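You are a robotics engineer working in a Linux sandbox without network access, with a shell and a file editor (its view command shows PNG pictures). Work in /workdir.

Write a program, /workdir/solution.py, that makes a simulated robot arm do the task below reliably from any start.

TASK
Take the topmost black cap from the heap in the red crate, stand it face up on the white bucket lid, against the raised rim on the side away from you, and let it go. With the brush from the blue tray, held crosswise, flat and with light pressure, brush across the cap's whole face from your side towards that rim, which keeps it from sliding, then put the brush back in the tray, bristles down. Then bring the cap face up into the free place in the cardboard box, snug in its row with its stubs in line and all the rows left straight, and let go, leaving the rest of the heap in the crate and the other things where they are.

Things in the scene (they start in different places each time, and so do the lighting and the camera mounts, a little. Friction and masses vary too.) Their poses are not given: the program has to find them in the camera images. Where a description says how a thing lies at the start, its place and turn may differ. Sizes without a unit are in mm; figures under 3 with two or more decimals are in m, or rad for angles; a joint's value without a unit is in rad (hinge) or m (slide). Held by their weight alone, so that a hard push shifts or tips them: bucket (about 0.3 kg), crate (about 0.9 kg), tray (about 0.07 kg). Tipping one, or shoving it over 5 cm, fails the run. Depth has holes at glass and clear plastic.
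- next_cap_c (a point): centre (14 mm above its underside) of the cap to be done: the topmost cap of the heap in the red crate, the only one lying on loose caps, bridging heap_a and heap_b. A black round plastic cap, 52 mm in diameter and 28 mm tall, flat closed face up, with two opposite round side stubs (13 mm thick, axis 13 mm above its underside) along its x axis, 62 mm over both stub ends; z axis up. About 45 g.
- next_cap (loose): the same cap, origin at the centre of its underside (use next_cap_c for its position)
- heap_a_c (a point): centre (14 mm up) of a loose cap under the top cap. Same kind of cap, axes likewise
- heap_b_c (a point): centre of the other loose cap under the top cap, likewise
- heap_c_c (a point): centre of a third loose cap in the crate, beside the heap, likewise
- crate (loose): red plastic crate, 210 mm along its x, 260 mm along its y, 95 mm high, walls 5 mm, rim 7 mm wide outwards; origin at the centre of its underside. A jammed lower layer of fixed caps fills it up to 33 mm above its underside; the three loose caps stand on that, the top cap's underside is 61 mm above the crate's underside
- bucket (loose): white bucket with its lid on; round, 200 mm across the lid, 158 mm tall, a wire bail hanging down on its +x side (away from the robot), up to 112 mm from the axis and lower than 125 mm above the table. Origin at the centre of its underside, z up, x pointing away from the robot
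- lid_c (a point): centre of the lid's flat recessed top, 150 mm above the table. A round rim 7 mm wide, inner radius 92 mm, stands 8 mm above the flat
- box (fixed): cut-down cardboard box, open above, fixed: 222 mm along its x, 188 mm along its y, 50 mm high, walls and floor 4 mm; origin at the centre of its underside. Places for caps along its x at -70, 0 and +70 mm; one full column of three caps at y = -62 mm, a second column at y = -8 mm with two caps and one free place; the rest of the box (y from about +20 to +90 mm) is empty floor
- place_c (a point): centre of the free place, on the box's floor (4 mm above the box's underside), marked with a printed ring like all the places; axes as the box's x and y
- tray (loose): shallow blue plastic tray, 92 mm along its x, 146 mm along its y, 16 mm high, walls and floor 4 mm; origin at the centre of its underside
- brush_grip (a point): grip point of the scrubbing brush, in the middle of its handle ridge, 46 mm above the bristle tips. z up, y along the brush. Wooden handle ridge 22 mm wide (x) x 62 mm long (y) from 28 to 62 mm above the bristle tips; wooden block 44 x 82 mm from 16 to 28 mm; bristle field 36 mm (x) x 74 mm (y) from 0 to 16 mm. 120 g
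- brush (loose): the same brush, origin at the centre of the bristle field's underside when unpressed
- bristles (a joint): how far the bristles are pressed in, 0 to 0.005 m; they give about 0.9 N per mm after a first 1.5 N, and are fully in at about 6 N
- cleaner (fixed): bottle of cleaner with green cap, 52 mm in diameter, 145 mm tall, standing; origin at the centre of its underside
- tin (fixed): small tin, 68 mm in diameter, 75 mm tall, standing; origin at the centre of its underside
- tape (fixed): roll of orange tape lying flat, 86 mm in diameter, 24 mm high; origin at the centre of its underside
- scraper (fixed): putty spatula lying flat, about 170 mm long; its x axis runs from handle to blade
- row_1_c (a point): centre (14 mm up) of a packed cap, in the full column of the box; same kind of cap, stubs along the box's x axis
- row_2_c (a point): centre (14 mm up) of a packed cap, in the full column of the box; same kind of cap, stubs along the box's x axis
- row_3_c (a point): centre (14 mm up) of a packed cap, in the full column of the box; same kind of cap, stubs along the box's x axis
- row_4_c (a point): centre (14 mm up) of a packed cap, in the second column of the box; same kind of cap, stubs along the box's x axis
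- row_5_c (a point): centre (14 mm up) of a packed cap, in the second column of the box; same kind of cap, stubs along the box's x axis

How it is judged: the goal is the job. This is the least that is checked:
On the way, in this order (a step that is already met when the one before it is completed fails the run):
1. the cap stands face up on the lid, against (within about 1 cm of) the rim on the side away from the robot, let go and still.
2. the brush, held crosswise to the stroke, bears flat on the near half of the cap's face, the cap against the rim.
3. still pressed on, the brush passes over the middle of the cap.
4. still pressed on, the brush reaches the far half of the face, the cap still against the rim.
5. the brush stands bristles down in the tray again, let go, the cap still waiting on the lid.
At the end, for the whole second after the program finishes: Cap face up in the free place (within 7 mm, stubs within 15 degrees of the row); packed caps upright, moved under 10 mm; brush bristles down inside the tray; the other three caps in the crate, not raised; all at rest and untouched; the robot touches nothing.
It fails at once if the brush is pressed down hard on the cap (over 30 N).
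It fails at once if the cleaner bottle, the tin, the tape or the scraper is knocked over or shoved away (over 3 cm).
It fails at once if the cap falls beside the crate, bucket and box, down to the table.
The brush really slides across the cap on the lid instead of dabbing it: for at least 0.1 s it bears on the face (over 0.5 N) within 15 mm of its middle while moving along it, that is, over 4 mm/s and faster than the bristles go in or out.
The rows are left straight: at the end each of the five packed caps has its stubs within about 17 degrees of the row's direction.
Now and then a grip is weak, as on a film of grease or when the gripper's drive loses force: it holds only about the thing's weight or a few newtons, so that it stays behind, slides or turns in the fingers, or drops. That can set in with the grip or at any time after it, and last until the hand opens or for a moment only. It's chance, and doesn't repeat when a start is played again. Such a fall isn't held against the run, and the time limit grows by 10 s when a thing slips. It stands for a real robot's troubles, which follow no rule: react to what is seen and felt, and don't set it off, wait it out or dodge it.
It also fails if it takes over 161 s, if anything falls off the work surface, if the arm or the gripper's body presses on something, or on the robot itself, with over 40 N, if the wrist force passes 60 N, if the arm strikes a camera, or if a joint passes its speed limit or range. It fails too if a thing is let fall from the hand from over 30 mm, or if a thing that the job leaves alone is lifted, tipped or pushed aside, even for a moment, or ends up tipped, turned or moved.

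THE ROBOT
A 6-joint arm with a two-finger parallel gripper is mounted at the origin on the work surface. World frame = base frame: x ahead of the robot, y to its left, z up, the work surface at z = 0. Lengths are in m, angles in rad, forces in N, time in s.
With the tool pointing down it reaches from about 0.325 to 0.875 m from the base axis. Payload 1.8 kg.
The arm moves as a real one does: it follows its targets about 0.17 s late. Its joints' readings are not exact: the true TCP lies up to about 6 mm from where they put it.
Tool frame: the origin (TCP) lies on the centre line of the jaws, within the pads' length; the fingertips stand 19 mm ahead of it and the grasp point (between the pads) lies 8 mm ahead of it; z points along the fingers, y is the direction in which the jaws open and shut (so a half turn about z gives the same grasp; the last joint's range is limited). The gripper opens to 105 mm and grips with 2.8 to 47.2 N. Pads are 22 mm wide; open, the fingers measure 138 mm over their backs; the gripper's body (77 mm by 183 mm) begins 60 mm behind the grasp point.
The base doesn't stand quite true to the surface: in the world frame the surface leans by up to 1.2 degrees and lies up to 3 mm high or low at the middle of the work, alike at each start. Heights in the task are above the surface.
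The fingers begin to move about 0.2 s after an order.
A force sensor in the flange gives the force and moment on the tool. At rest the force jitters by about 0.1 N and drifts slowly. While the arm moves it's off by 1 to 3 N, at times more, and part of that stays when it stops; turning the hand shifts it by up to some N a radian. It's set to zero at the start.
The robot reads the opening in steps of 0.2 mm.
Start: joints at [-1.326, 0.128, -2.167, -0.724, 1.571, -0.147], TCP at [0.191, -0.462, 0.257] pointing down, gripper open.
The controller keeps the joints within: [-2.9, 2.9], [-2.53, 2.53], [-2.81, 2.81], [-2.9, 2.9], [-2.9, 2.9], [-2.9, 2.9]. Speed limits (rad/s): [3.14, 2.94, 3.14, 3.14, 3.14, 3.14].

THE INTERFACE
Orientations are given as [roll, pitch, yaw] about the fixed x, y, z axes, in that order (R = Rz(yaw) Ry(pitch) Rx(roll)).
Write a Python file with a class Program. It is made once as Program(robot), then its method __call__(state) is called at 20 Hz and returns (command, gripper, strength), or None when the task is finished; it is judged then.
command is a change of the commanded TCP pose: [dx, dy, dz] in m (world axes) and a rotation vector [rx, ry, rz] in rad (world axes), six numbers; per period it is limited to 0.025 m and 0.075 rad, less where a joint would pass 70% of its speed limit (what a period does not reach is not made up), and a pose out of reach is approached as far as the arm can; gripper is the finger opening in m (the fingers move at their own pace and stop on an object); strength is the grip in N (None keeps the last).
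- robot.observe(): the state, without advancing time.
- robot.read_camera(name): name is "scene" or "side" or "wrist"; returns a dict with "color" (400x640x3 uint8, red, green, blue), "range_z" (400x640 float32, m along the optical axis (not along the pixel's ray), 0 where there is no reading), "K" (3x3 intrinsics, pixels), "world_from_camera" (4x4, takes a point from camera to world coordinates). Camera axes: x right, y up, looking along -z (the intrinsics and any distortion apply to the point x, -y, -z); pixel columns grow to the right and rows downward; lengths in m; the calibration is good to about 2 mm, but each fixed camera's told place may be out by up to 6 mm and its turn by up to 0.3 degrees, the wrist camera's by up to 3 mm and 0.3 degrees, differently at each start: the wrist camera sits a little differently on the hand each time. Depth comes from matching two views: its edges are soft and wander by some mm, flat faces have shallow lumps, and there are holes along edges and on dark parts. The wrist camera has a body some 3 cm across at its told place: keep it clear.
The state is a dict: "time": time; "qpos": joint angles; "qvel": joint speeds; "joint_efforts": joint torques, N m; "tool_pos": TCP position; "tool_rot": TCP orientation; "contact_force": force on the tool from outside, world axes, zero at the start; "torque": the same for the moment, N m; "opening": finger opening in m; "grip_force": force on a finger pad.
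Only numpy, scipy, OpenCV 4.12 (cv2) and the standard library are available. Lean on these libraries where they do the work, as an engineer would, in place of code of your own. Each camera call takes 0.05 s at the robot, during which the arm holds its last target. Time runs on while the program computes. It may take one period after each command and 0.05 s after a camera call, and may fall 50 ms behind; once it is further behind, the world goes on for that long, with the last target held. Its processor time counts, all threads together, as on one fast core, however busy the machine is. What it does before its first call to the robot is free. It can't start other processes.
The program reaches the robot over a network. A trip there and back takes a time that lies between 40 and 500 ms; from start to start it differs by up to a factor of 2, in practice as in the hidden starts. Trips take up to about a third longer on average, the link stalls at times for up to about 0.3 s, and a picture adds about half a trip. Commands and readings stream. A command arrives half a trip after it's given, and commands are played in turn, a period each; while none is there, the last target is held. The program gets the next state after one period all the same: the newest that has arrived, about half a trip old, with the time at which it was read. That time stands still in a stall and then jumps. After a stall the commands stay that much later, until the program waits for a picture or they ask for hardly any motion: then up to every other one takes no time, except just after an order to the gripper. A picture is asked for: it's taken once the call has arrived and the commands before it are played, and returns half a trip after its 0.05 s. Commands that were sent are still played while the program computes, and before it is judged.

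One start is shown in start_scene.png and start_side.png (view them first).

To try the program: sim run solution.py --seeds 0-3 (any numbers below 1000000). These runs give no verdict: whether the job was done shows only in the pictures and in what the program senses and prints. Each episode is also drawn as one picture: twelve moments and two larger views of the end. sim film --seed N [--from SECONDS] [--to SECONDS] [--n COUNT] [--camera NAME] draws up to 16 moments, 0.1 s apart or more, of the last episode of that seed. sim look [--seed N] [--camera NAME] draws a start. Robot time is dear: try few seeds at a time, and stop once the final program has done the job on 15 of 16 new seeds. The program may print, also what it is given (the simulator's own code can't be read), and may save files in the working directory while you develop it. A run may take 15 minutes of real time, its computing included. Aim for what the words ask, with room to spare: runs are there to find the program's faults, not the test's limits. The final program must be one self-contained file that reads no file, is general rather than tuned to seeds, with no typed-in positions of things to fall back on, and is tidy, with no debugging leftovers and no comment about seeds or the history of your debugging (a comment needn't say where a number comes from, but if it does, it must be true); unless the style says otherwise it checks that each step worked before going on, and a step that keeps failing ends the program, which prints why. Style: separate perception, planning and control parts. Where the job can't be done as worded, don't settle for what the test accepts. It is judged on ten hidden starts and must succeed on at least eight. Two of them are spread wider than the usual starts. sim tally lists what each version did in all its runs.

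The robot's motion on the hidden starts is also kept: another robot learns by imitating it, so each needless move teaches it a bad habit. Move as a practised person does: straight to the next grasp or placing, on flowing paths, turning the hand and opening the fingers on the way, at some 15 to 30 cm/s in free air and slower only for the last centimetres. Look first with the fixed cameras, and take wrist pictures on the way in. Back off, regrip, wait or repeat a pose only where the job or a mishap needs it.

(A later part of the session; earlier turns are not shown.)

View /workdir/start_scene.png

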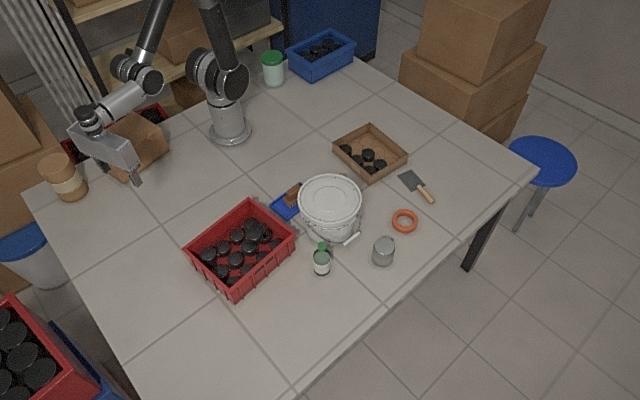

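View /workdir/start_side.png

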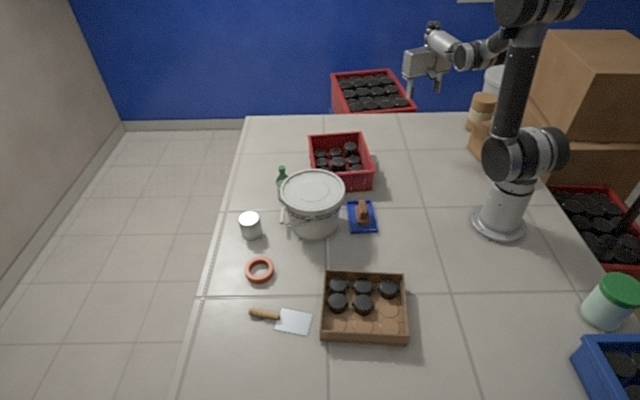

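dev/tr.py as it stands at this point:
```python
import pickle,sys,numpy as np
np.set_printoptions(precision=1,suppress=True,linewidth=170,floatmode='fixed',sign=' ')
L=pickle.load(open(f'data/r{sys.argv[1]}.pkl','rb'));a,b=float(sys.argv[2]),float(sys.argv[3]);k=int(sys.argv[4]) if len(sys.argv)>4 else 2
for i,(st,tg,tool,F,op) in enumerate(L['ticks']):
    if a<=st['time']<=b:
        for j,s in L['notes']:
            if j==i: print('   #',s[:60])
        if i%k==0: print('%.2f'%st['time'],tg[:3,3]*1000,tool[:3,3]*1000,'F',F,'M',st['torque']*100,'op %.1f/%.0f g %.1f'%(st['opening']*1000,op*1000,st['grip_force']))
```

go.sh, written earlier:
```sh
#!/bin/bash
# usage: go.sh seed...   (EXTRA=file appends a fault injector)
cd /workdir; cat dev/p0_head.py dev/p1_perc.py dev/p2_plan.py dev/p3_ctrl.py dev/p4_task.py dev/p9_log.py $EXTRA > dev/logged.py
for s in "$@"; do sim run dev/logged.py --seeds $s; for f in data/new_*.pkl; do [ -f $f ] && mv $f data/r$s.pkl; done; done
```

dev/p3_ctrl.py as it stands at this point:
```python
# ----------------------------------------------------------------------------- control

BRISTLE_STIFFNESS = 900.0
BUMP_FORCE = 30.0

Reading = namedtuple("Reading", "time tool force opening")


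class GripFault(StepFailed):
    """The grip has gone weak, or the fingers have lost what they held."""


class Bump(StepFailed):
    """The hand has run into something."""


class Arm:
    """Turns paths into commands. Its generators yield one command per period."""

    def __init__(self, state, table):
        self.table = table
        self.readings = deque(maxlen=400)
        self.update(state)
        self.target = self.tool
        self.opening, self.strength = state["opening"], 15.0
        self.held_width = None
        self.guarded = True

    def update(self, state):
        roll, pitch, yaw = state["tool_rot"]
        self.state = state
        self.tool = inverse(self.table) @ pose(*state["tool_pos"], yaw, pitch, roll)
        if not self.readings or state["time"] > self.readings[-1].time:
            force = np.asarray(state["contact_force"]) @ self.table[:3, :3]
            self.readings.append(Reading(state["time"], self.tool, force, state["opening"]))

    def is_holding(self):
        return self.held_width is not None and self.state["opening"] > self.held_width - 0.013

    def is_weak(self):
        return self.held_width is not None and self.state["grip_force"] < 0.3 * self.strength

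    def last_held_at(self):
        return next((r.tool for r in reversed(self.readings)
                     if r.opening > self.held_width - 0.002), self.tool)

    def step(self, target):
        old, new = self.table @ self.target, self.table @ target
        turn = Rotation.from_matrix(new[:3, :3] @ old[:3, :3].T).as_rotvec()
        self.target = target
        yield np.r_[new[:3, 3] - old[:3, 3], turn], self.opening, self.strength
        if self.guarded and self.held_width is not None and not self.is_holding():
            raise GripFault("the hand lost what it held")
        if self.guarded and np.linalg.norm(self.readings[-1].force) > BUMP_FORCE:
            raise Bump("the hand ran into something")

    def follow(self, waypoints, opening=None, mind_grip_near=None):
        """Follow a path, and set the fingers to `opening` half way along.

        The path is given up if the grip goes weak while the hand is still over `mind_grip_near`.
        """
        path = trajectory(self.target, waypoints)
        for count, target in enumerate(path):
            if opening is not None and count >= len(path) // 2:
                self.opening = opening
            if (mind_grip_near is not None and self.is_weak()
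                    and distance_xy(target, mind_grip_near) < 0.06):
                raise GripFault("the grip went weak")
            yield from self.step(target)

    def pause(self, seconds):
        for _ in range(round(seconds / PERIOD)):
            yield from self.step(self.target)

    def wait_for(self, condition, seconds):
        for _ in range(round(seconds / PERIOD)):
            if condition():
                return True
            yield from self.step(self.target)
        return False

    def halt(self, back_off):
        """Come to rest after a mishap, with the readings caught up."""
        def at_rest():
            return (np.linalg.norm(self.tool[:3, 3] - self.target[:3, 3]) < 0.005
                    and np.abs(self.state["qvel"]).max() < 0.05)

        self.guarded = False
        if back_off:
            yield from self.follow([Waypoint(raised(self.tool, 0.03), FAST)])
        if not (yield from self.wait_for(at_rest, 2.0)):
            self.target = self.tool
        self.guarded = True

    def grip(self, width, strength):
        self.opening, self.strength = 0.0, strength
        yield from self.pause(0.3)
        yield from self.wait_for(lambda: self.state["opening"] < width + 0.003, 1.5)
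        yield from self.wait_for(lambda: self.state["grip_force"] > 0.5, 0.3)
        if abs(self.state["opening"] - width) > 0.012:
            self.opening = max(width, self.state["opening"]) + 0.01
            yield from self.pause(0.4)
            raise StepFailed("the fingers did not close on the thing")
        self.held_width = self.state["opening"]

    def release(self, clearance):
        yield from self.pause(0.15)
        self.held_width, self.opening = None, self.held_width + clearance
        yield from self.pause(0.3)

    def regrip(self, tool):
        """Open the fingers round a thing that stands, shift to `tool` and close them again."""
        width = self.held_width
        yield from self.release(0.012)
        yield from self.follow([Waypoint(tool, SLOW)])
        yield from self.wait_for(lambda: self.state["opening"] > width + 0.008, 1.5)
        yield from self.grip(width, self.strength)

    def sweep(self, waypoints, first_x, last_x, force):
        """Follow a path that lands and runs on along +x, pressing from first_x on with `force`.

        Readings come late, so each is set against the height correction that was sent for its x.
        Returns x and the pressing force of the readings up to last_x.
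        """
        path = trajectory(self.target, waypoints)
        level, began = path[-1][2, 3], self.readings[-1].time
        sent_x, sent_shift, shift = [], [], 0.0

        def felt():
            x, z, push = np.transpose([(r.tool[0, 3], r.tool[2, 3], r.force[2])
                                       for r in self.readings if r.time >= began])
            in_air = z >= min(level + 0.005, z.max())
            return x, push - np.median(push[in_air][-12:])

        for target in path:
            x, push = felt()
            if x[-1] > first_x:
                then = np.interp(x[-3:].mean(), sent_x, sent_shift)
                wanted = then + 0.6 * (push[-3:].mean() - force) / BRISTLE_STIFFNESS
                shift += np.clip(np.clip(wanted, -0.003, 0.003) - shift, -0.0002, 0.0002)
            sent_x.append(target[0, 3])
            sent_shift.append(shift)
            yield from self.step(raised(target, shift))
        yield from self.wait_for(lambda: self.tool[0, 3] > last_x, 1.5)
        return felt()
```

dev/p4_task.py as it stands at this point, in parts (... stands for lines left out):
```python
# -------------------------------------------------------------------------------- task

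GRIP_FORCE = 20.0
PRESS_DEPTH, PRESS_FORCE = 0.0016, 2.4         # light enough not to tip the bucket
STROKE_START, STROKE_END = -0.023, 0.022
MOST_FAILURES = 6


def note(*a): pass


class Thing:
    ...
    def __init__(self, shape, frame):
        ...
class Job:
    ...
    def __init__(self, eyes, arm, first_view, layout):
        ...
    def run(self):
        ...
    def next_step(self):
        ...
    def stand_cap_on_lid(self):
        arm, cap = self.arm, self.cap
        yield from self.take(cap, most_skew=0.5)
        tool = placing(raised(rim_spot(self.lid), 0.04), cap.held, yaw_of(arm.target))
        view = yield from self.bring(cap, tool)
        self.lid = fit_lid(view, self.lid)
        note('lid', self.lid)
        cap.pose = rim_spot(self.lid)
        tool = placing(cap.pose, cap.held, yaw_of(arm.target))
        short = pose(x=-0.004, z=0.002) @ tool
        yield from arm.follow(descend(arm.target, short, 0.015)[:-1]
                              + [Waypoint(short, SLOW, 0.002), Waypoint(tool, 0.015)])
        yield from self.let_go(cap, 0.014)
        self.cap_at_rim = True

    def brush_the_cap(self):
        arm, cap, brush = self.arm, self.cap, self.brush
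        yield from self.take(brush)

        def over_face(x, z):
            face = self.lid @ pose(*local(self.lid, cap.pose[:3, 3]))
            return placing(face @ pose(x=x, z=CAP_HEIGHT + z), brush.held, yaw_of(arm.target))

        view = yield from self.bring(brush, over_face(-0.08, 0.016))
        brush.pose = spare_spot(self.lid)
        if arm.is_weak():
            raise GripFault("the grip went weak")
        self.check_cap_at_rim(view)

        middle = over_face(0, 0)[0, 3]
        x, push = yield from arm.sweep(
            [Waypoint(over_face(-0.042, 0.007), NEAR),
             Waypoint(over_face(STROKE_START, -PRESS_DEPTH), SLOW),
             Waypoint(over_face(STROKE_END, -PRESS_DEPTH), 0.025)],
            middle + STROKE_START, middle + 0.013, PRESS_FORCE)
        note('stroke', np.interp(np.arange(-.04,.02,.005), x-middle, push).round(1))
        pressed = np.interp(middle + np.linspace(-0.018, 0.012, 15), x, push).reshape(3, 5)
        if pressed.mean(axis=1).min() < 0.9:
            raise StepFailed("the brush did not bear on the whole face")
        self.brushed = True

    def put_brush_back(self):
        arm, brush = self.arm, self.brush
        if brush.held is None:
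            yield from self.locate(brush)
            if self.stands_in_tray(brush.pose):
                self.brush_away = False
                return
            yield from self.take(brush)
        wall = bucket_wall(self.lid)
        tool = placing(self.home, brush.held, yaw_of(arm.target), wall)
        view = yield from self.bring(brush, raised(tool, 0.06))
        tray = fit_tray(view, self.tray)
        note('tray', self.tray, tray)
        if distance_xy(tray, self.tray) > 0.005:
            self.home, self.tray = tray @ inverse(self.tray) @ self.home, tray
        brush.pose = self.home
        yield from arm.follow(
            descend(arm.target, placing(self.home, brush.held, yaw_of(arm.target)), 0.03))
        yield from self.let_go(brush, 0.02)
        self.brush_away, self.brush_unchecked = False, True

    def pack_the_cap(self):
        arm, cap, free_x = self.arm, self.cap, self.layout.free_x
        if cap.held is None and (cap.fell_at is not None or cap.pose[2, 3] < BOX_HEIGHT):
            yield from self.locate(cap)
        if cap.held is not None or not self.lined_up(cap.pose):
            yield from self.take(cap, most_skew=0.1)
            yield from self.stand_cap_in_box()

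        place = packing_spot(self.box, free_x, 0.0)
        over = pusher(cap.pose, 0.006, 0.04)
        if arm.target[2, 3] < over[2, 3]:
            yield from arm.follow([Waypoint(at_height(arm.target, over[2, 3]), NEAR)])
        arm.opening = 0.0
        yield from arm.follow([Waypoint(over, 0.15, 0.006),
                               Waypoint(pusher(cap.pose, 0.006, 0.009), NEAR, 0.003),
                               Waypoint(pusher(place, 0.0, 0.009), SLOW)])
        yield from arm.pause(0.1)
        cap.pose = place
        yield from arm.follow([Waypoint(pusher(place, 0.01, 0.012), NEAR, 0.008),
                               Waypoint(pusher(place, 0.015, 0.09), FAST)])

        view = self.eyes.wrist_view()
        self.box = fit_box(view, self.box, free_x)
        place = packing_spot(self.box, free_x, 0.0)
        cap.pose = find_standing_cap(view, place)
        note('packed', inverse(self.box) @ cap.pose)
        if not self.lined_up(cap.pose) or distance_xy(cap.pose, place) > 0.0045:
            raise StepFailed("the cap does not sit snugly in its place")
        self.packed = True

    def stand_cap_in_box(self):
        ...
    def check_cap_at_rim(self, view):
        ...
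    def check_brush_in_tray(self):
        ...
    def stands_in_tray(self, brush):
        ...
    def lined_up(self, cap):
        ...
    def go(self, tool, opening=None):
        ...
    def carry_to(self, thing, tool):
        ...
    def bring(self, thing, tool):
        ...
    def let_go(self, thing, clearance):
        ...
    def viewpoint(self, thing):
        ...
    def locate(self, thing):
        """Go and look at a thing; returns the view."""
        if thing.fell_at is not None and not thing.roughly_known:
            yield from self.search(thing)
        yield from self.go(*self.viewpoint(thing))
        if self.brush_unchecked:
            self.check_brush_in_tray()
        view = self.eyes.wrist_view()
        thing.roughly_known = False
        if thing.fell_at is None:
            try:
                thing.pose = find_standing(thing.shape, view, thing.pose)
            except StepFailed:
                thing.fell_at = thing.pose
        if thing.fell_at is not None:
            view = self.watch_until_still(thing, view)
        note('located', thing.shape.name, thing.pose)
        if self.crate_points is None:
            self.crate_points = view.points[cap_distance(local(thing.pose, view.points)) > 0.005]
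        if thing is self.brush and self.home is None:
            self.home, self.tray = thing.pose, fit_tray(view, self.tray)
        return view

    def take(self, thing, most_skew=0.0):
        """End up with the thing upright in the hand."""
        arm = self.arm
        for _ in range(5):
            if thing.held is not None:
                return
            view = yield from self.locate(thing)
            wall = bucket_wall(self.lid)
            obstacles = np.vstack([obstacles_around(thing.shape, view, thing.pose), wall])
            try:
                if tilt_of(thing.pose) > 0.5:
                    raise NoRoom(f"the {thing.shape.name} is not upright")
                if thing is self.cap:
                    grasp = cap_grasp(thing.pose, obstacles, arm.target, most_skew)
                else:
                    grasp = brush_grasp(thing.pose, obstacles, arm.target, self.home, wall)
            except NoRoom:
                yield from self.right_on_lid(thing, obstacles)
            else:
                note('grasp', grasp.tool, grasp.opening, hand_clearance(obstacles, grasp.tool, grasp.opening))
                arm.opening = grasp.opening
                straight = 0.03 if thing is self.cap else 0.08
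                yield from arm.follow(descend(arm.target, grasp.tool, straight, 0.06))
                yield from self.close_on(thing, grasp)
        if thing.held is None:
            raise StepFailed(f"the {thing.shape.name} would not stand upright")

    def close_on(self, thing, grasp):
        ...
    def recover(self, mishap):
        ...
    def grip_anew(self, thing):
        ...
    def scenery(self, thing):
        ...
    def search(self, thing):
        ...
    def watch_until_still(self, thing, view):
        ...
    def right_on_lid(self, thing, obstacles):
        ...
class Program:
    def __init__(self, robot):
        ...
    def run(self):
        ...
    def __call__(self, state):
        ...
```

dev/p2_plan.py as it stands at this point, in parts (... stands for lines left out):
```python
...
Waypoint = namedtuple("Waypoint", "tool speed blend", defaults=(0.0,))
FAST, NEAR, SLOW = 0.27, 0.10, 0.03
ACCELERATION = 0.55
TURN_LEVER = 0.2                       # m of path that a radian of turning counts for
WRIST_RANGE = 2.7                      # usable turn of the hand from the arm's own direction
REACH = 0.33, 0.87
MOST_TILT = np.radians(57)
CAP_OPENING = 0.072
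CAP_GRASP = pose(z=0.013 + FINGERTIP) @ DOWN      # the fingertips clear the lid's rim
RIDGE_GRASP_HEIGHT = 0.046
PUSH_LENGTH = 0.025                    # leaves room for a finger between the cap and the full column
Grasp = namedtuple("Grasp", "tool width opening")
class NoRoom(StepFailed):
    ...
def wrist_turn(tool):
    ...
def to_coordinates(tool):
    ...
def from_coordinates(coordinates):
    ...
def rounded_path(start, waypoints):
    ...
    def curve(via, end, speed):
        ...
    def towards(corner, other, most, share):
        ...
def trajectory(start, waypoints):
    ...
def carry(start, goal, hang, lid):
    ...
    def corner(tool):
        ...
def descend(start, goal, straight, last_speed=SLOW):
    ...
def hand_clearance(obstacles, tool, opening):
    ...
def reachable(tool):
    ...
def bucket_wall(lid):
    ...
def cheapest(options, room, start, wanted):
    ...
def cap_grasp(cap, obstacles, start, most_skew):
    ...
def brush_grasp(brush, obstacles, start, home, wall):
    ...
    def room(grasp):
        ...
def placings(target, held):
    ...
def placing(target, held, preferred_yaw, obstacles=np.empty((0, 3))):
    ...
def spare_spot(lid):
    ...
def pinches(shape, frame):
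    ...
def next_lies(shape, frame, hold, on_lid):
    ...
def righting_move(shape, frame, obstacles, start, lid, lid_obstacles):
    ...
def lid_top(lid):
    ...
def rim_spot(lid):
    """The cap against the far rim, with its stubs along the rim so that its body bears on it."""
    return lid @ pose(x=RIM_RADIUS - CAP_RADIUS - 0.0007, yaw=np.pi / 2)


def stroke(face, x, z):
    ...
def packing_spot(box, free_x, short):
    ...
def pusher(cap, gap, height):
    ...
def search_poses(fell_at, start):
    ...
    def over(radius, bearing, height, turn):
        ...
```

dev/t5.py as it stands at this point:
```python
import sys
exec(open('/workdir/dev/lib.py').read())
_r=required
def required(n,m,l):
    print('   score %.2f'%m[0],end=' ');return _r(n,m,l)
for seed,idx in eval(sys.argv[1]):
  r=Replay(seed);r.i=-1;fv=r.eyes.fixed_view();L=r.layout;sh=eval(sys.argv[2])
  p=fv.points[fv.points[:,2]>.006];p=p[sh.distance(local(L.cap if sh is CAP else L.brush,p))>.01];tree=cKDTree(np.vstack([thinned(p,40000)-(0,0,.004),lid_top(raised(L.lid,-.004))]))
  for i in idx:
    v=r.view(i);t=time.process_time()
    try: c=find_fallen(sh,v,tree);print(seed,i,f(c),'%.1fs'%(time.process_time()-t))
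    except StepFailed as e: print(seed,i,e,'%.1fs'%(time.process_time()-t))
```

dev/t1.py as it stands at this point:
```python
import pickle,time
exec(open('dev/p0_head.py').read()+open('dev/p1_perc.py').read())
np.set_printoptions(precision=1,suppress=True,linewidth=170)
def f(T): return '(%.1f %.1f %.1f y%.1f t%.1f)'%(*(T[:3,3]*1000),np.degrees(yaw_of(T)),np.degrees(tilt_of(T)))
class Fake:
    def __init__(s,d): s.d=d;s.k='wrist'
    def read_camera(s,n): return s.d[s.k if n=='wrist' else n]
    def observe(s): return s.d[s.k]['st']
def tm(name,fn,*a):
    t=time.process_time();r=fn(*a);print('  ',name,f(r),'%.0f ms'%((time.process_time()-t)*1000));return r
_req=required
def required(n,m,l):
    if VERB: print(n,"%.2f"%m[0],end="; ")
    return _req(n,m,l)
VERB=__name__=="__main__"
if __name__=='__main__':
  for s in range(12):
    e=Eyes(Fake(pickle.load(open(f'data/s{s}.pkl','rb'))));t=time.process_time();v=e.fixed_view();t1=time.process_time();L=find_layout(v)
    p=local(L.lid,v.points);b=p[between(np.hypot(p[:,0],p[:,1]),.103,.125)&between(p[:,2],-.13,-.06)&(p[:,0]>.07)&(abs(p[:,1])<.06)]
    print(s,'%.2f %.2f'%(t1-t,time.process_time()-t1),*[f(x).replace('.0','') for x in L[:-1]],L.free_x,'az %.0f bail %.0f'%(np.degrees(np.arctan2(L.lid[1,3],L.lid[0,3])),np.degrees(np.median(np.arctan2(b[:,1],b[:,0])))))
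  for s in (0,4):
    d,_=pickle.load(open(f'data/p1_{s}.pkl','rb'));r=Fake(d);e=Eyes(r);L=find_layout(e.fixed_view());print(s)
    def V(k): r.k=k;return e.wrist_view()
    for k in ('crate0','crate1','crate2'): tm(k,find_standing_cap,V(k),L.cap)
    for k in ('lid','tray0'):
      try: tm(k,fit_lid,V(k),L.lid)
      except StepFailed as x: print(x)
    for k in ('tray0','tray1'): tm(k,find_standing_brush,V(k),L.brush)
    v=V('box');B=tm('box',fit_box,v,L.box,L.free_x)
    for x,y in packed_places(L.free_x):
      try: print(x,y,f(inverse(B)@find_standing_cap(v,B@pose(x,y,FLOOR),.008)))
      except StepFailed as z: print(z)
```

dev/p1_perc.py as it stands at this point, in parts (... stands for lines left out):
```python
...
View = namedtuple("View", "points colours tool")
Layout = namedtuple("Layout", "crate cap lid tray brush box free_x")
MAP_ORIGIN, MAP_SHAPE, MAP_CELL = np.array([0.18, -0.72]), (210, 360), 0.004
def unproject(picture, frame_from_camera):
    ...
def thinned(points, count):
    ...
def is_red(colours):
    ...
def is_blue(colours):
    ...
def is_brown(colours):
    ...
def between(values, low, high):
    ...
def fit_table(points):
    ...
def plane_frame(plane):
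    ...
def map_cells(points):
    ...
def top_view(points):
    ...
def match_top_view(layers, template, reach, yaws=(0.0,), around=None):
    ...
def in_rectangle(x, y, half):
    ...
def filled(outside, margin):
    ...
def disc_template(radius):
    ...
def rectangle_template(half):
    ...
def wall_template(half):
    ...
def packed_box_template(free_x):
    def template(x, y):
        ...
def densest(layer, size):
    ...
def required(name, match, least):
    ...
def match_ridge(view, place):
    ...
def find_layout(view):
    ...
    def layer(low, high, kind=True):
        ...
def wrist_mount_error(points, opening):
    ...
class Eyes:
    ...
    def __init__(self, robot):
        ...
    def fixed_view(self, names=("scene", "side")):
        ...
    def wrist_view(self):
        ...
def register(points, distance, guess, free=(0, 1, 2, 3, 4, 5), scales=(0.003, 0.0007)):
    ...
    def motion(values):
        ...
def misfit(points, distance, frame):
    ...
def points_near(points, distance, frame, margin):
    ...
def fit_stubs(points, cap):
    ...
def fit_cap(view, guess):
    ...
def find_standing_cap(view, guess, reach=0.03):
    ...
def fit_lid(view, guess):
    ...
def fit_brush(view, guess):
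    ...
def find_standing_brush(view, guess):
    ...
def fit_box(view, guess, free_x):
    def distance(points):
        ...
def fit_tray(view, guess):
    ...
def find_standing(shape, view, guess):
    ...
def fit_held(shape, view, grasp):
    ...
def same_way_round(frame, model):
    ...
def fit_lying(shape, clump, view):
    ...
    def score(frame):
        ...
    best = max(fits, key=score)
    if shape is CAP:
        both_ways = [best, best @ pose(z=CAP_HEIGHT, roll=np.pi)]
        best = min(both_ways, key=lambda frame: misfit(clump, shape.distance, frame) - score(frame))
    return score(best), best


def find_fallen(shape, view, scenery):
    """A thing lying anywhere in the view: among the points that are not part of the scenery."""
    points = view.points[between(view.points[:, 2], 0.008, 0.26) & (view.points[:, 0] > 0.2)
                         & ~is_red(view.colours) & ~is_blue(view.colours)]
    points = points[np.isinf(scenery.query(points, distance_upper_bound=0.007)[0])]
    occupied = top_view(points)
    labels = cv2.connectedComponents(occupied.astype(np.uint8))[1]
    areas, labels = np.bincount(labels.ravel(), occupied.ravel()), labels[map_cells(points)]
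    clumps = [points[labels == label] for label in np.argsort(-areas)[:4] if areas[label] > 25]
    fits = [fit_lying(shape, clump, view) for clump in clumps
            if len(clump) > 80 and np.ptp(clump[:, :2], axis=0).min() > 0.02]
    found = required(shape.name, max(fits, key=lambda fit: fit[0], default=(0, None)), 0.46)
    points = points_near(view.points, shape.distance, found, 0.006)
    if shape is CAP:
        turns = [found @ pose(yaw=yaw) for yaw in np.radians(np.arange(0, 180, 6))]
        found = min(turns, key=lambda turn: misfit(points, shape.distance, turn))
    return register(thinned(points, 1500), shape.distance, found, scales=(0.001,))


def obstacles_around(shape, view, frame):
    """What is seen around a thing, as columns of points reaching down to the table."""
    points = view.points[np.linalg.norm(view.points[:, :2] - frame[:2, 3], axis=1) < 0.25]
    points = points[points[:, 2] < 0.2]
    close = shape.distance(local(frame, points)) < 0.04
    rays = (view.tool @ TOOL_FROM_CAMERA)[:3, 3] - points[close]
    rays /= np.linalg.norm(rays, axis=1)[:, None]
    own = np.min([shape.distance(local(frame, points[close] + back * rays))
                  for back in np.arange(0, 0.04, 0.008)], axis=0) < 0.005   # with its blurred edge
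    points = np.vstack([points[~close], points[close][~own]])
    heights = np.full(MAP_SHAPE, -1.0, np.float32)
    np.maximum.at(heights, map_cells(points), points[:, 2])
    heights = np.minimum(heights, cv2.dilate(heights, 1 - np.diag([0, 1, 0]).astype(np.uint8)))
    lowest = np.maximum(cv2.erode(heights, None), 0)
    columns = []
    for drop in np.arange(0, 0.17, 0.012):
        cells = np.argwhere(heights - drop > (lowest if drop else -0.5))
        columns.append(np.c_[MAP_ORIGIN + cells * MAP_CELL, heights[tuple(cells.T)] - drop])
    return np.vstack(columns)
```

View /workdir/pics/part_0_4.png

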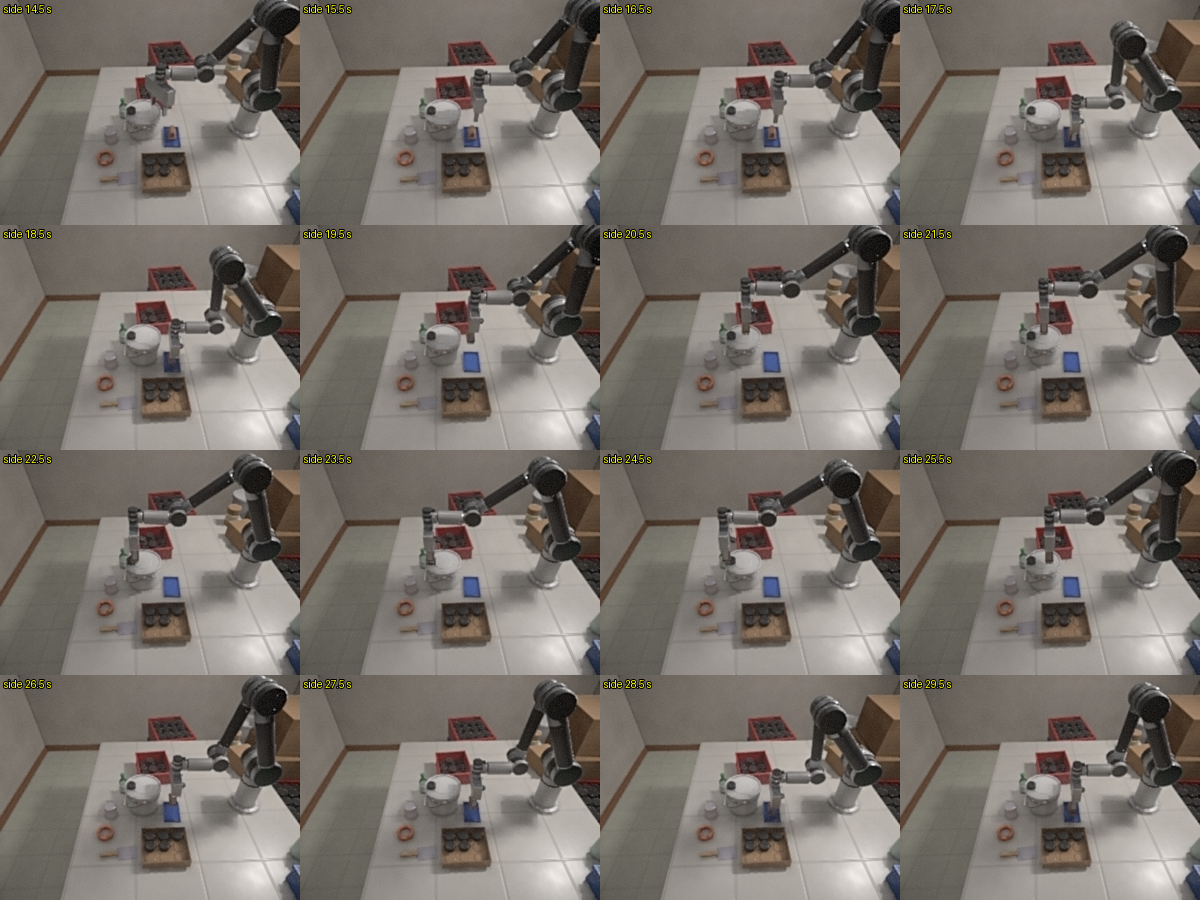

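```bash
cd /workdir; for a in "4 34.1 36.6" "2 17.0 18.9" "2 36.2 38.5" "6 6.7 8.8"; do python3 dev/tr.py $a 2 | awk '{printf "%s:%s,%s  ", $1,$(NF-2),$NF}'; echo; done
python3 - <<'E'
s=open('dev/p3_ctrl.py').read()
s=s.replace('''self.state["grip_force"] > 0.5, 0.3)''','''self.state["grip_force"] > 0.5 * strength, 0.25)''')
open('dev/p3_ctrl.py','w').write(s)
s=open('dev/p4_task.py').read()
a=s.index("        tool = placing(raised(rim_spot");b=s.index("        yield from self.let_go(cap, 0.014)")
s=s[:a]+'''
        def by_rim(x, z):
            return placing(pose(x=x, z=z) @ rim_spot(self.lid), cap.held, yaw_of(arm.target))

        view = yield from self.bring(cap, by_rim(-0.035, 0.04))
        self.lid = fit_lid(view, self.lid)
        note('lid', self.lid)
        cap.pose = rim_spot(self.lid)
        yield from arm.follow([Waypoint(by_rim(-0.014, 0.008), NEAR, 0.003),
                               Waypoint(by_rim(-0.001, 0.0012), SLOW), Waypoint(by_rim(0, 0), 0.01)])
'''+s[b:]
s=s.replace("STROKE_START, STROKE_END = -0.023, 0.022","STROKE_START, STROKE_END = -0.025, 0.022").replace("over_face(-0.042, 0.007)","over_face(-0.044, 0.007)")
open('dev/p4_task.py','w').write(s)
s=open('dev/p2_plan.py').read()
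s=s.replace("RIM_RADIUS - CAP_RADIUS - 0.0007","RIM_RADIUS - CAP_RADIUS")
open('dev/p2_plan.py','w').write(s)
E
cat > dev/inj_drop.py <<'E'

# dev: open the hand for a moment when a condition first holds, to imitate a drop
_S={'k':0,'phase':0}
_step=Arm.step
def _istep(self,target):
    if _S['phase']==0 and _S['k']<len(INJ) and self.held_width and INJ[_S['k']](self,target,_J[0]):
        _S['phase']=1;_S['n']=0; self.opening=self.held_width+.004; note('INJECT',target)
    elif _S['phase']==1:
        _S['n']+=1
        if _S['n']>5: _S['phase']=2; self.opening=0.
    elif _S['phase']==2 and self.held_width is None: _S['phase']=0;_S['k']+=1
    yield from _step(self,target)
Arm.step=_istep
_J=[None];_init=Job.__init__
def _ji(s,*a): _init(s,*a);_J[0]=s
Job.__init__=_ji
E
(cat dev/inj_drop.py; echo "INJ=[lambda a,t,j: j.cap.held is not None and t[1,3]>-.16, lambda a,t,j: j.brush.held is not None and j.brushed and distance_xy(t,j.lid)>.11]") > dev/i1.py; EXTRA=dev/i1.py dev/go.sh 11
```

```text
34.12:72.0/0,0.0  34.23:72.0/0,0.0  34.32:66.7/0,0.0  34.40:52.9/0,0.5  34.53:51.5/0,20.0  34.64:51.5/0,20.0  34.71:51.5/65,20.0  34.84:51.5/65,20.0  34.91:51.5/65,20.0  35.02:51.5/65,20.0  35.14:51.5/65,20.0  35.23:51.5/65,20.0  35.29:51.5/65,20.0  35.42:51.5/65,20.0  35.52:52.9/65,0.0  35.62:62.9/0,0.0  35.70:64.5/0,0.0  35.84:64.9/0,0.0  35.94:64.9/0,0.0  36.04:64.9/0,0.0  36.09:64.9/0,0.0  36.24:64.9/0,0.0  36.33:64.9/0,0.0  36.37:64.9/0,0.0  36.53:51.5/0,20.0  
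17.05:46.0/0,0.0  17.12:46.0/0,0.0  17.24:39.6/0,0.0  17.34:22.3/0,1.1  17.44:21.9/0,19.9  17.52:21.9/0,19.9  17.64:21.9/34,19.9  17.75:21.9/34,19.9  17.85:21.9/34,19.9  17.93:21.9/34,19.9  18.04:21.9/34,19.9  18.15:21.9/34,19.9  18.23:21.9/34,19.9  18.35:21.9/34,19.9  18.43:23.3/34,0.0  18.51:31.8/0,0.0  18.65:34.2/0,0.0  18.73:34.4/0,0.0  18.83:34.4/0,0.0  
36.26:72.0/0,0.0  36.32:72.0/0,0.0  36.46:61.5/0,0.0  36.54:51.5/0,20.0  36.66:51.5/0,20.0  36.73:51.5/0,20.0  36.86:51.5/65,20.0  36.97:51.5/65,20.0  37.05:51.5/65,20.0  37.17:51.5/65,20.0  37.27:51.5/65,20.0  37.37:51.5/65,20.0  37.48:51.5/65,20.0  37.57:51.5/65,20.0  37.59:52.3/65,0.0  37.59:52.3/65,0.0  37.88:64.7/0,0.0  37.98:64.9/0,0.0  38.07:64.9/0,0.0  38.15:64.9/0,0.0  38.25:64.9/0,0.0  38.35:64.9/0,0.0  38.46:64.9/0,0.0  
6.71:72.0/0,0.0  6.87:67.9/0,0.0  6.95:54.3/0,0.5  7.04:51.5/0,20.0  7.13:51.5/0,20.0  7.26:51.5/66,20.0  7.37:51.5/66,20.0  7.46:51.5/66,20.0  7.57:51.5/66,20.0  7.62:51.5/66,20.0  7.76:51.5/66,20.0  7.86:51.5/66,20.0  7.89:51.5/66,20.0  8.03:54.7/66,0.0  8.13:64.7/0,0.0  8.22:66.1/0,0.0  8.30:66.1/0,0.0  8.46:66.3/0,0.0  8.56:66.3/0,0.0  8.65:66.3/0,0.0  8.76:66.3/0,0.0  
seed 11: ran (74.23 s, 4.64 s of it while the program computed)
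  peaks (forces smoothed over 0.04 s; joint_speed as a share of its limit): {'wrist_N': 8.62, 'joint_speed': 0.44}
  printed:
    3.0 located cap (464.7 -336.7 57.0 y86.2 t0.5)
    3.0 grasp (464.8 -337.0 89.0 y-93.8 t0.5) 0.0720 0.0231
    7.4 INJECT (565.4 -156.5 225.5 y-92.2 t0.2)
    8.4 s, stand cap on lid: the hand lost what it held.
    9.2 parted (602.9 -83.4 193.5 y88.2 t0.4) (464.7 -336.7 57.0 y86.2 t0.5)
    10.6 found (653.1 -111.3 -4.2 y81.9 t0.7)
    12.6 watch (654.0 -111.9 -4.0 y-100.2 t0.4)
    12.6 located cap (654.0 -111.9 -4.0 y-100.2 t0.4)
    12.6 righting (653.8 -109.2 25.8 y-82.2 t9.9) 0.0520 (656.0 100.0 151.0 y-90.0 t0.0) (655.1 102.6 180.8 y-72.0 t10.0)
    21.6 watch (658.3 98.5 145.9 y90.9 t0.3)
    21.6 watch (658.1 98.5 145.9 y-89.3 t0.4)
    21.6 located cap (658.1 98.5 145.9 y-89.3 t0.4)
    21.6 grasp (658.3 98.7 177.9 y-89.3 t0.4) 0.0720 0.0114
    26.1 held (-0.7 -0.2 -33.2 y0.0 t0.1) (-1.7 -0.3 -33.4 y0.9 t0.5)
    26.1 lid (673.5 103.4 146.3 y0.0 t0.4)
    30.1 located brush (437.5 45.4 1.4 y-7.7 t0.5)
    30.1 grasp (438.0 45.2 55.4 y-97.7 t0.5) 0.0460 0.0230
    34.9 held (-2.6 1.3 -54.8 y90.2 t0.2) (-2.0 1.2 -54.8 y90.0 t0.3)
    34.9 cap on lid (64.7 -1.5 -0.8 y-91.5 t0.2)
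    38.9 stroke [-0.2 -0.2  0.7  2.6  2.8  2.8  3.2  2.4  3.   2.8  3.   2.7]
    39.9 INJECT (560.3 65.1 243.2 y-94.7 t0.3)
    41.0 s, put brush back: the hand lost what it held.
    41.8 parted (487.9 53.0 184.9 y-6.3 t0.6) (653.5 103.4 146.4 y0.0 t0.4)
    43.1 not here (487.9 53.0 270.0 y-97.1 t0.0)
    46.1 found (506.4 59.2 -3.0 y169.3 t0.4)
    48.3 watch (506.2 59.6 -3.1 y-11.3 t0.3)
    48.3 located brush (506.2 59.6 -3.1 y-11.3 t0.3)
    49.5 located brush (505.3 58.8 -3.0 y-11.0 t0.5)
    49.5 grasp (505.2 55.8 50.4 y-101.2 t22.8) 0.0460 0.0034
    55.4 held (18.0 -0.1 -52.2 y90.1 t22.8) (16.4 -1.3 -52.8 y90.9 t22.3)
    55.4 tray (440.6 61.1 -2.5 y-2.4 t0.0) (429.8 61.4 -2.7 y-9.9 t0.0)
    60.3 ridge side 0.7865
    60.3 located cap (740.2 102.5 145.2 y-90.8 t0.6)
    60.3 grasp (740.4 102.2 177.2 y-90.8 t0.6) 0.0720 0.0043
    66.0 held (1.8 0.1 -33.4 y-0.2 t0.1) (2.2 -0.4 -33.4 y0.7 t0.3)
    66.0 box (553.2 379.7 -4.2 y-4.9 t0.4) -0.0700
    72.0 packed (-67.6 -11.0 3.3 y-1.8 t0.4)
    Done: the cap is brushed and packed, and the brush is back in its tray.
seed 11 drawn, picture: /workdir/pics/film_28_11.png
1 run
```

```bash
cd /workdir; cp data/r11.pkl data/r912.pkl; python3 dev/t5.py "[(912,range(11,16))]" BRUSH | sed 's/.*score \(....\) 9/\1 9/'; python3 -c "
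exec(open('dev/lib.py').read());sheet(912,sel=[3,4,11,12,13,15])"
```

View /workdir/pics/a.png

```text
0.93 912 11 (506.4 59.2 -3.0 y169.3 t0.4) 1.6s
0.95 912 12 (506.1 58.7 -3.1 y-11.4 t0.4) 1.6s
0.94 912 13 (506.5 59.7 -3.1 y-11.3 t0.8) 1.3s
0.92 912 14 (439.0 46.4 71.4 y172.5 t1.0) 1.4s
0.00 912 15 the brush is not to be seen 0.0s
```

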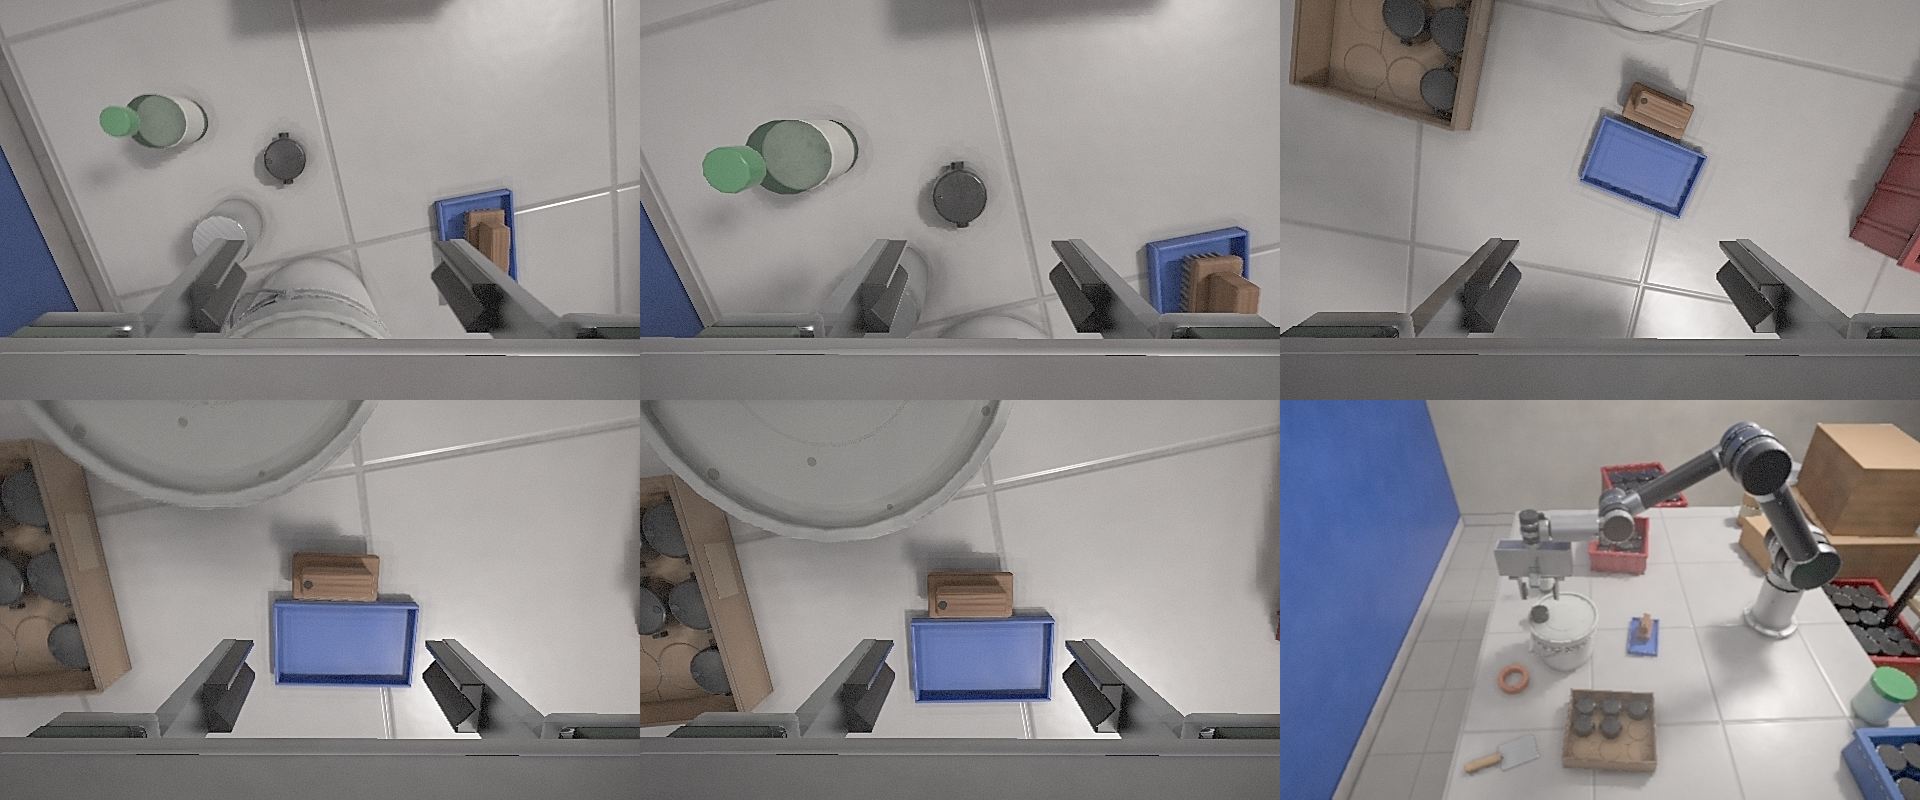

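```bash
cd /workdir; cat > dev/t6.py <<'E'
exec(open('/workdir/dev/lib.py').read())
r=Replay(912)
def worst(ob,tool,op):
    d=[hand_clearance(ob[k:k+40],tool,op) for k in range(0,len(ob),40)];i=np.argmin(d)*40;j=i+np.argmin([hand_clearance(ob[k:k+1],tool,op) for k in range(i,min(i+40,len(ob)))])
    print(f(tool@DOWN),'%.1f'%(min(d)*1000),ob[j]*1000,local(tool,ob[j])*1000)
v=r.view(4);c=find_standing_cap(v,pose(.654,-.112,-.004));ob=obstacles_around(CAP,v,c);print(f(v.tool@DOWN))
for sk in (-.5,0,.5,np.pi): worst(ob,c@pose(yaw=sk)@CAP_GRASP,.072)
v=r.view(13);c=find_standing_brush(v,pose(.505,.059,-.003));ob=obstacles_around(BRUSH,v,c);print(f(v.tool@DOWN))
for q in range(4): worst(ob,c@pose(z=.054,yaw=q*np.pi/2)@DOWN,.046 if q%2 else .086)
r.i=-1;fv=r.eyes.fixed_view();L=r.layout
p=fv.points[fv.points[:,2]>.006];p=p[brush_distance(local(L.brush,p))>.01];tree=cKDTree(p-(0,0,.004))
try: print(f(find_fallen(BRUSH,r.view(10),tree)))
except StepFailed as e: print(e)
sheet(912,sel=[10,10,10])
E
python3 dev/t6.py
```

View /workdir/pics/a.png

```text
(645.9 -109.0 173.1 y-103.9 t0.7)
(654.5 -110.9 27.7 y51.6 t0.6) -19.0 [ 680.  -128.   100.7] [  3.   30.1 -73.2]
(654.5 -110.9 27.7 y80.3 t0.6) -14.6 [ 680.  -124.   148.7] [  -7.4   27.  -121.2]
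(654.5 -110.9 27.7 y108.9 t0.6) -11.2 [ 680.  -128.   112.7] [-23.6  18.8 -85.2]
(654.5 -110.9 27.7 y-99.7 t0.6) -14.6 [ 680.  -124.   148.7] [   7.4  -27.  -121.2]
(507.8 58.8 191.9 y-10.9 t0.2)
(505.8 58.8 51.0 y-11.0 t0.5) -13.8 [524.  104.  169.6] [   8.2  -47.5 -118.8]
(505.8 58.8 51.0 y79.0 t0.5) -9.4 [588.   56.  152.9] [  12.6   80.3 -102.6]
(505.8 58.8 51.0 y169.0 t0.5) -13.8 [524.  104.  169.6] [  -8.2   47.5 -118.8]
(505.8 58.8 51.0 y-101.0 t0.5) -13.5 [524.  100.  169.6] [ -43.5   -9.  -118.8]
the brush is not to be seen
```

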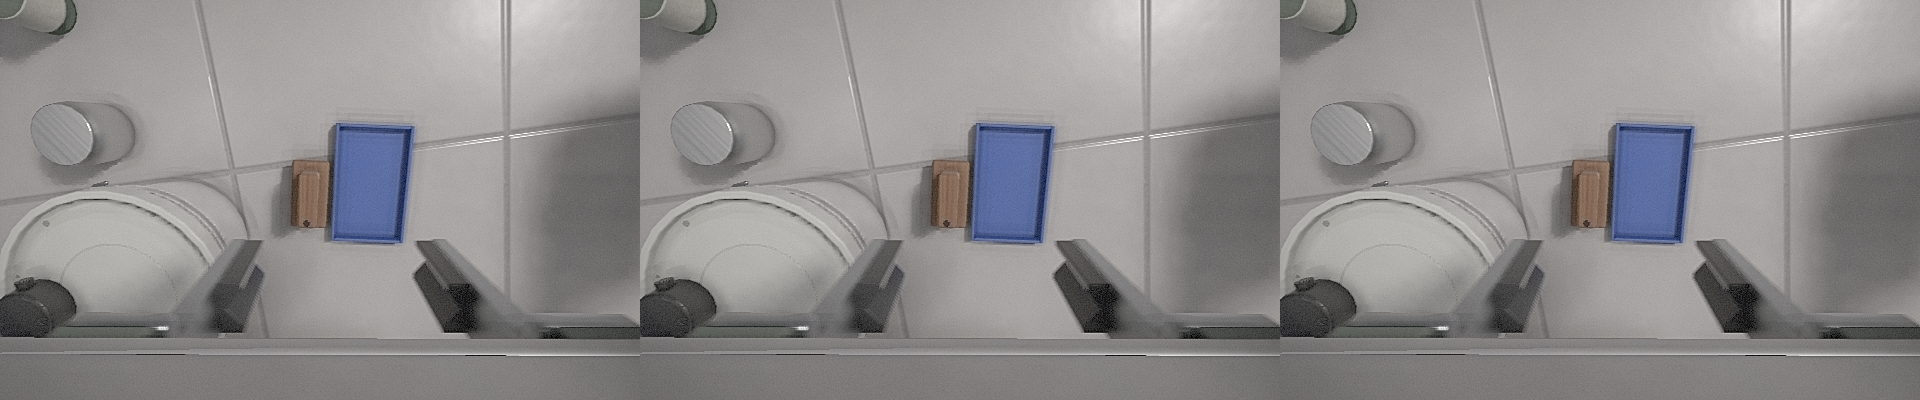

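```bash
cd /workdir; python3 - <<'E'
s=open('dev/p1_perc.py').read()
s=s.replace('''def find_fallen(shape''','''def beyond_hand(view):
    """The view without the space round the fingers, whose soft edges look like things."""
    x, y, z = local(view.tool, view.points).T
    keep = (abs(x) > 0.035) | (abs(y) > 0.09) | (z > FINGERTIP + 0.025)
    return View(view.points[keep], view.colours[keep], view.tool)


def find_fallen(shape''')
s=s.replace('''of the scenery."""
''','''of the scenery."""
    view = beyond_hand(view)
''').replace('''down to the table."""
    points = view.points[np.linalg.norm(view.points[:, :2] - frame[:2, 3], axis=1) < 0.25]
    points = points[points[:, 2] < 0.2]
''','''down to the table."""
    points = beyond_hand(view).points
    points = points[np.linalg.norm(points[:, :2] - frame[:2, 3], axis=1) < 0.25]
''')
open('dev/p1_perc.py','w').write(s)
s=open('dev/p4_task.py').read()
s=s.replace('''thing.pose, view.points)) > 0.005]
''','''thing.pose, view.points)) > 0.005]
            level = thing.pose[2, 3] - TOP_CAP_LEVEL       # the arm's own error in height
            self.lid, self.box, self.tray, self.brush.pose = (
                raised(rough, level) for rough in (self.lid, self.box, self.tray, self.brush.pose))
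''')
s=s.replace('''    def take(self, thing, most_skew=0.0):
        """End up with the thing upright in the hand."""''','''    def take(self, thing, most_skew=0.0, view=None):
        """End up with the thing upright in the hand; `view` is given if it was just located."""''')
s=s.replace('''            view = yield from self.locate(thing)
            wall''','''            if view is None:
                view = yield from self.locate(thing)
            wall''').replace('''                yield from self.right_on_lid(thing, obstacles)
''','''                yield from self.right_on_lid(thing, obstacles)
                view = None
''')
s=s.replace('''            yield from self.locate(brush)
''','''            view = yield from self.locate(brush)
''').replace('''            yield from self.take(brush)
        wall''','''            yield from self.take(brush, view=view)
        wall''')
s=s.replace('''        if cap.held is None and (cap.fell_at is not None or cap.pose[2, 3] < BOX_HEIGHT):
            yield from self.locate(cap)
        if cap.held is not None or not self.lined_up(cap.pose):
            yield from self.take(cap, most_skew=0.1)
''','''        view = None if cap.held is not None else (yield from self.locate(cap))
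        if cap.held is not None or not self.lined_up(cap.pose):
            yield from self.take(cap, most_skew=0.1, view=view)
''')
open('dev/p4_task.py','w').write(s)
E
python3 dev/t6.py
(cat dev/inj_drop.py; echo "INJ=[lambda a,t,j: j.cap.held is not None and t[2,3]>.19, lambda a,t,j: j.brush.held is not None and t[2,3]>.235, lambda a,t,j: j.cap.held is not None and j.brushed and distance_xy(t,j.box)<.09]") > dev/i1.py; EXTRA=dev/i1.py dev/go.sh 7
```

```text
(645.9 -109.0 173.1 y-103.9 t0.7)
(654.5 -110.9 27.7 y51.6 t0.6) 11.2 [ 696.  -128.    -2.6] [12.1 43.4 30.1]
(654.5 -110.9 27.7 y80.3 t0.6) 11.1 [ 696.  -128.    -2.6] [-10.2  43.9  30.1]
(654.5 -110.9 27.7 y108.9 t0.6) 11.0 [ 612.  -136.    -2.5] [-10.3 -48.4  30. ]
(654.5 -110.9 27.7 y-99.7 t0.6) 11.1 [ 696.  -128.    -2.6] [ 10.2 -43.9  30.1]
(507.8 58.8 191.9 y-10.9 t0.2)
(505.8 58.8 51.0 y-11.0 t0.5) 12.5 [588.   60.  155.2] [  79.6  -16.5 -105. ]
(505.8 58.8 51.0 y79.0 t0.5) -9.4 [588.   56.  152.9] [  12.6   80.3 -102.6]
(505.8 58.8 51.0 y169.0 t0.5) 11.7 [580.   76.  154.7] [ -68.7   30.7 -104.4]
(505.8 58.8 51.0 y-101.0 t0.5) -9.4 [588.   56.  152.9] [ -12.6  -80.3 -102.6]
(505.1 61.3 -3.0 y169.5 t0.7)
seed 7: stopped at 151.99 s: the program stopped with an error, or used up its computing time (151.99 s, 11.9 s of it while the program computed)
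  peaks (forces smoothed over 0.04 s; joint_speed as a share of its limit): {'wrist_N': 10.21, 'joint_speed': 0.67}
  printed:
    Traceback (most recent call last):
      File "/workdir/dev/logged.py", line 1558, in __call__
        pickle.dump(_LOG,open('/workdir/data/new_%d.pkl'%(_time.time()*1000),'wb'))
        ~~~~~~~~~~~^^^^^^^^^^^^^^^^^^^^^^^^^^^^^^^^^^^^^^^^^^^^^^^^^^^^^^^^^^^^^^^^
    OSError: [Errno 27] File too large
    3.5 located cap (460.3 -197.4 56.3 y44.7 t0.6)
    3.5 grasp (460.6 -197.6 88.3 y-135.3 t0.6) 0.0720 0.0128
    8.0 INJECT (471.9 -192.5 195.3 y-133.3 t0.6)
    9.2 s, stand cap on lid: the hand lost what it held.
    10.2 parted (514.7 -172.8 188.0 y54.7 t0.4) (460.3 -197.4 56.3 y44.7 t0.6)
    11.4 not here (514.7 -172.8 270.0 y-105.3 t0.0)
    15.0 not here (406.9 -103.9 300.0 y-14.3 t0.0)
    18.0 not here (697.6 -178.1 300.0 y-14.3 t0.0)
    21.0 found (503.3 -234.1 57.5 y46.5 t1.0)
    23.9 s, stand cap on lid: the cap is not to be seen.
    26.3 not here (514.7 -172.8 270.0 y-36.6 t0.0)
    28.9 not here (406.9 -103.9 300.0 y-14.3 t0.0)
    31.9 not here (697.6 -178.1 300.0 y-14.3 t0.0)
    35.1 found (503.4 -234.2 57.6 y46.7 t0.7)
    38.0 s, stand cap on lid: the cap is not to be seen.
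    40.8 not here (514.7 -172.8 270.0 y-36.6 t0.0)
    43.1 not here (406.9 -103.9 300.0 y-14.3 t0.0)
    46.2 not here (697.6 -178.1 300.0 y-14.3 t0.0)
    49.4 found (503.4 -234.3 57.6 y46.8 t1.3)
    52.1 watch (501.6 -235.9 57.3 y44.9 t0.3)
    52.1 located cap (501.6 -235.9 57.3 y44.9 t0.3)
    52.1 righting (491.4 -237.5 55.6 y9.1 t40.2) 0.0520 (674.7 -73.3 174.4 y126.0 t90.0) (673.3 -74.4 184.6 y36.0 t50.0)
    63.2 watch (679.5 -75.9 171.0 y123.6 t90.2)
    63.2 watch (679.8 -75.9 171.3 y-57.3 t90.9)
    63.2 located cap (679.8 -75.9 171.3 y-57.3 t90.9)
    63.2 righting (661.2 -92.1 182.7 y21.0 t43.2) 0.0520 (662.5 -82.2 150.8 y-0.4 t9.9) (668.9 -77.5 176.8 y36.0 t40.1)
    74.1 watch (660.1 -81.9 144.8 y-1.5 t0.2)
    74.1 watch (660.0 -81.7 144.9 y-2.9 t0.3)
    74.1 located cap (660.0 -81.7 144.9 y-2.9 t0.3)
    74.1 grasp (660.1 -81.9 176.9 y-2.9 t0.3) 0.0720 0.0113
    81.0 held (1.0 0.8 -32.9 y-0.0 t0.1) (0.4 0.0 -33.3 y1.9 t0.3)
    81.0 lid (679.8 -84.8 145.2 y0.0 t0.5)
    85.4 located brush (426.8 2.0 0.3 y-2.2 t0.4)
    85.4 grasp (426.7 1.7 54.3 y-92.2 t0.4) 0.0460 0.0236
    89.8 INJECT (466.4 -12.8 237.7 y-91.8 t0.4)
    90.8 s, brush the cap: the brush is not to be seen in the hand.
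    91.9 parted (533.2 -37.2 194.3 y-1.3 t0.8) (426.8 2.0 0.3 y-2.2 t0.4)
    93.0 found (478.2 -30.8 -4.1 y-5.4 t0.5)
    95.3 watch (477.3 -30.8 -3.9 y176.6 t0.4)
    95.3 located brush (477.3 -30.8 -3.9 y176.6 t0.4)
    95.3 grasp (477.5 -31.2 50.1 y-93.4 t0.4) 0.0460 0.0125
    100.6 held (-0.6 2.7 -54.4 y-90.0 t0.2) (0.4 -0.1 -54.2 y-88.4 t0.2)
    100.6 cap on lid (64.5 -0.3 -0.8 y-90.4 t0.4)
    105.2 stroke [-0.1  0.4  1.2  2.8  2.9  3.1  3.3  3.2  3.1  3.   3.1  2.9]
    107.6 held (0.4 -0.1 -54.2 y-88.4 t0.2) (0.2 -0.3 -54.2 y-88.0 t0.4)
    107.6 tray (423.3 6.7 -3.5 y-4.4 t0.0) (411.6 9.4 -3.7 y-8.1 t0.0)
    112.5 ridge side 0.8049
    112.5 located cap (745.0 -85.4 144.2 y-90.7 t0.6)
    112.5 grasp (745.3 -85.6 176.2 y-90.7 t0.6) 0.0720 0.0040
    116.4 s, pack the cap: the grip went weak.
    122.4 INJECT (507.0 154.4 219.5 y-26.7 t0.2)
    123.6 s, pack the cap: the hand lost what it held.
    124.5 parted (461.2 199.7 189.3 y-14.5 t0.2) (745.0 -85.4 144.2 y-90.7 t0.6)
    125.9 found (499.1 207.0 26.1 y128.5 t17.9)
    128.1 watch (499.7 205.6 26.3 y-50.9 t17.8)
    128.1 located cap (499.7 205.6 26.3 y-50.9 t17.8)
    128.1 righting (506.2 206.9 55.4 y-13.4 t8.8) 0.0520 (660.8 -84.6 146.3 y-90.0 t0.4) (659.3 -82.6 176.1 y-54.0 t9.6)
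    137.8 watch (659.3 -86.0 144.9 y-90.9 t0.4)
    137.8 located cap (659.3 -86.0 144.9 y-90.9 t0.4)
    137.8 grasp (659.1 -86.1 176.9 y-90.9 t0.4) 0.0720 0.0109
    144.8 held (-0.8 1.1 -32.6 y-0.0 t0.1) (-1.4 0.0 -32.9 y-0.3 t0.4)
    144.8 box (473.1 238.8 -4.5 y-0.2 t0.7) -0.0700
    150.8 packed (-70.2 -10.8 3.2 y4.3 t0.4)
    Done: the cap is brushed and packed, and the brush is back in its tray.
seed 7 drawn, picture: /workdir/pics/film_29_7.png
1 run
```

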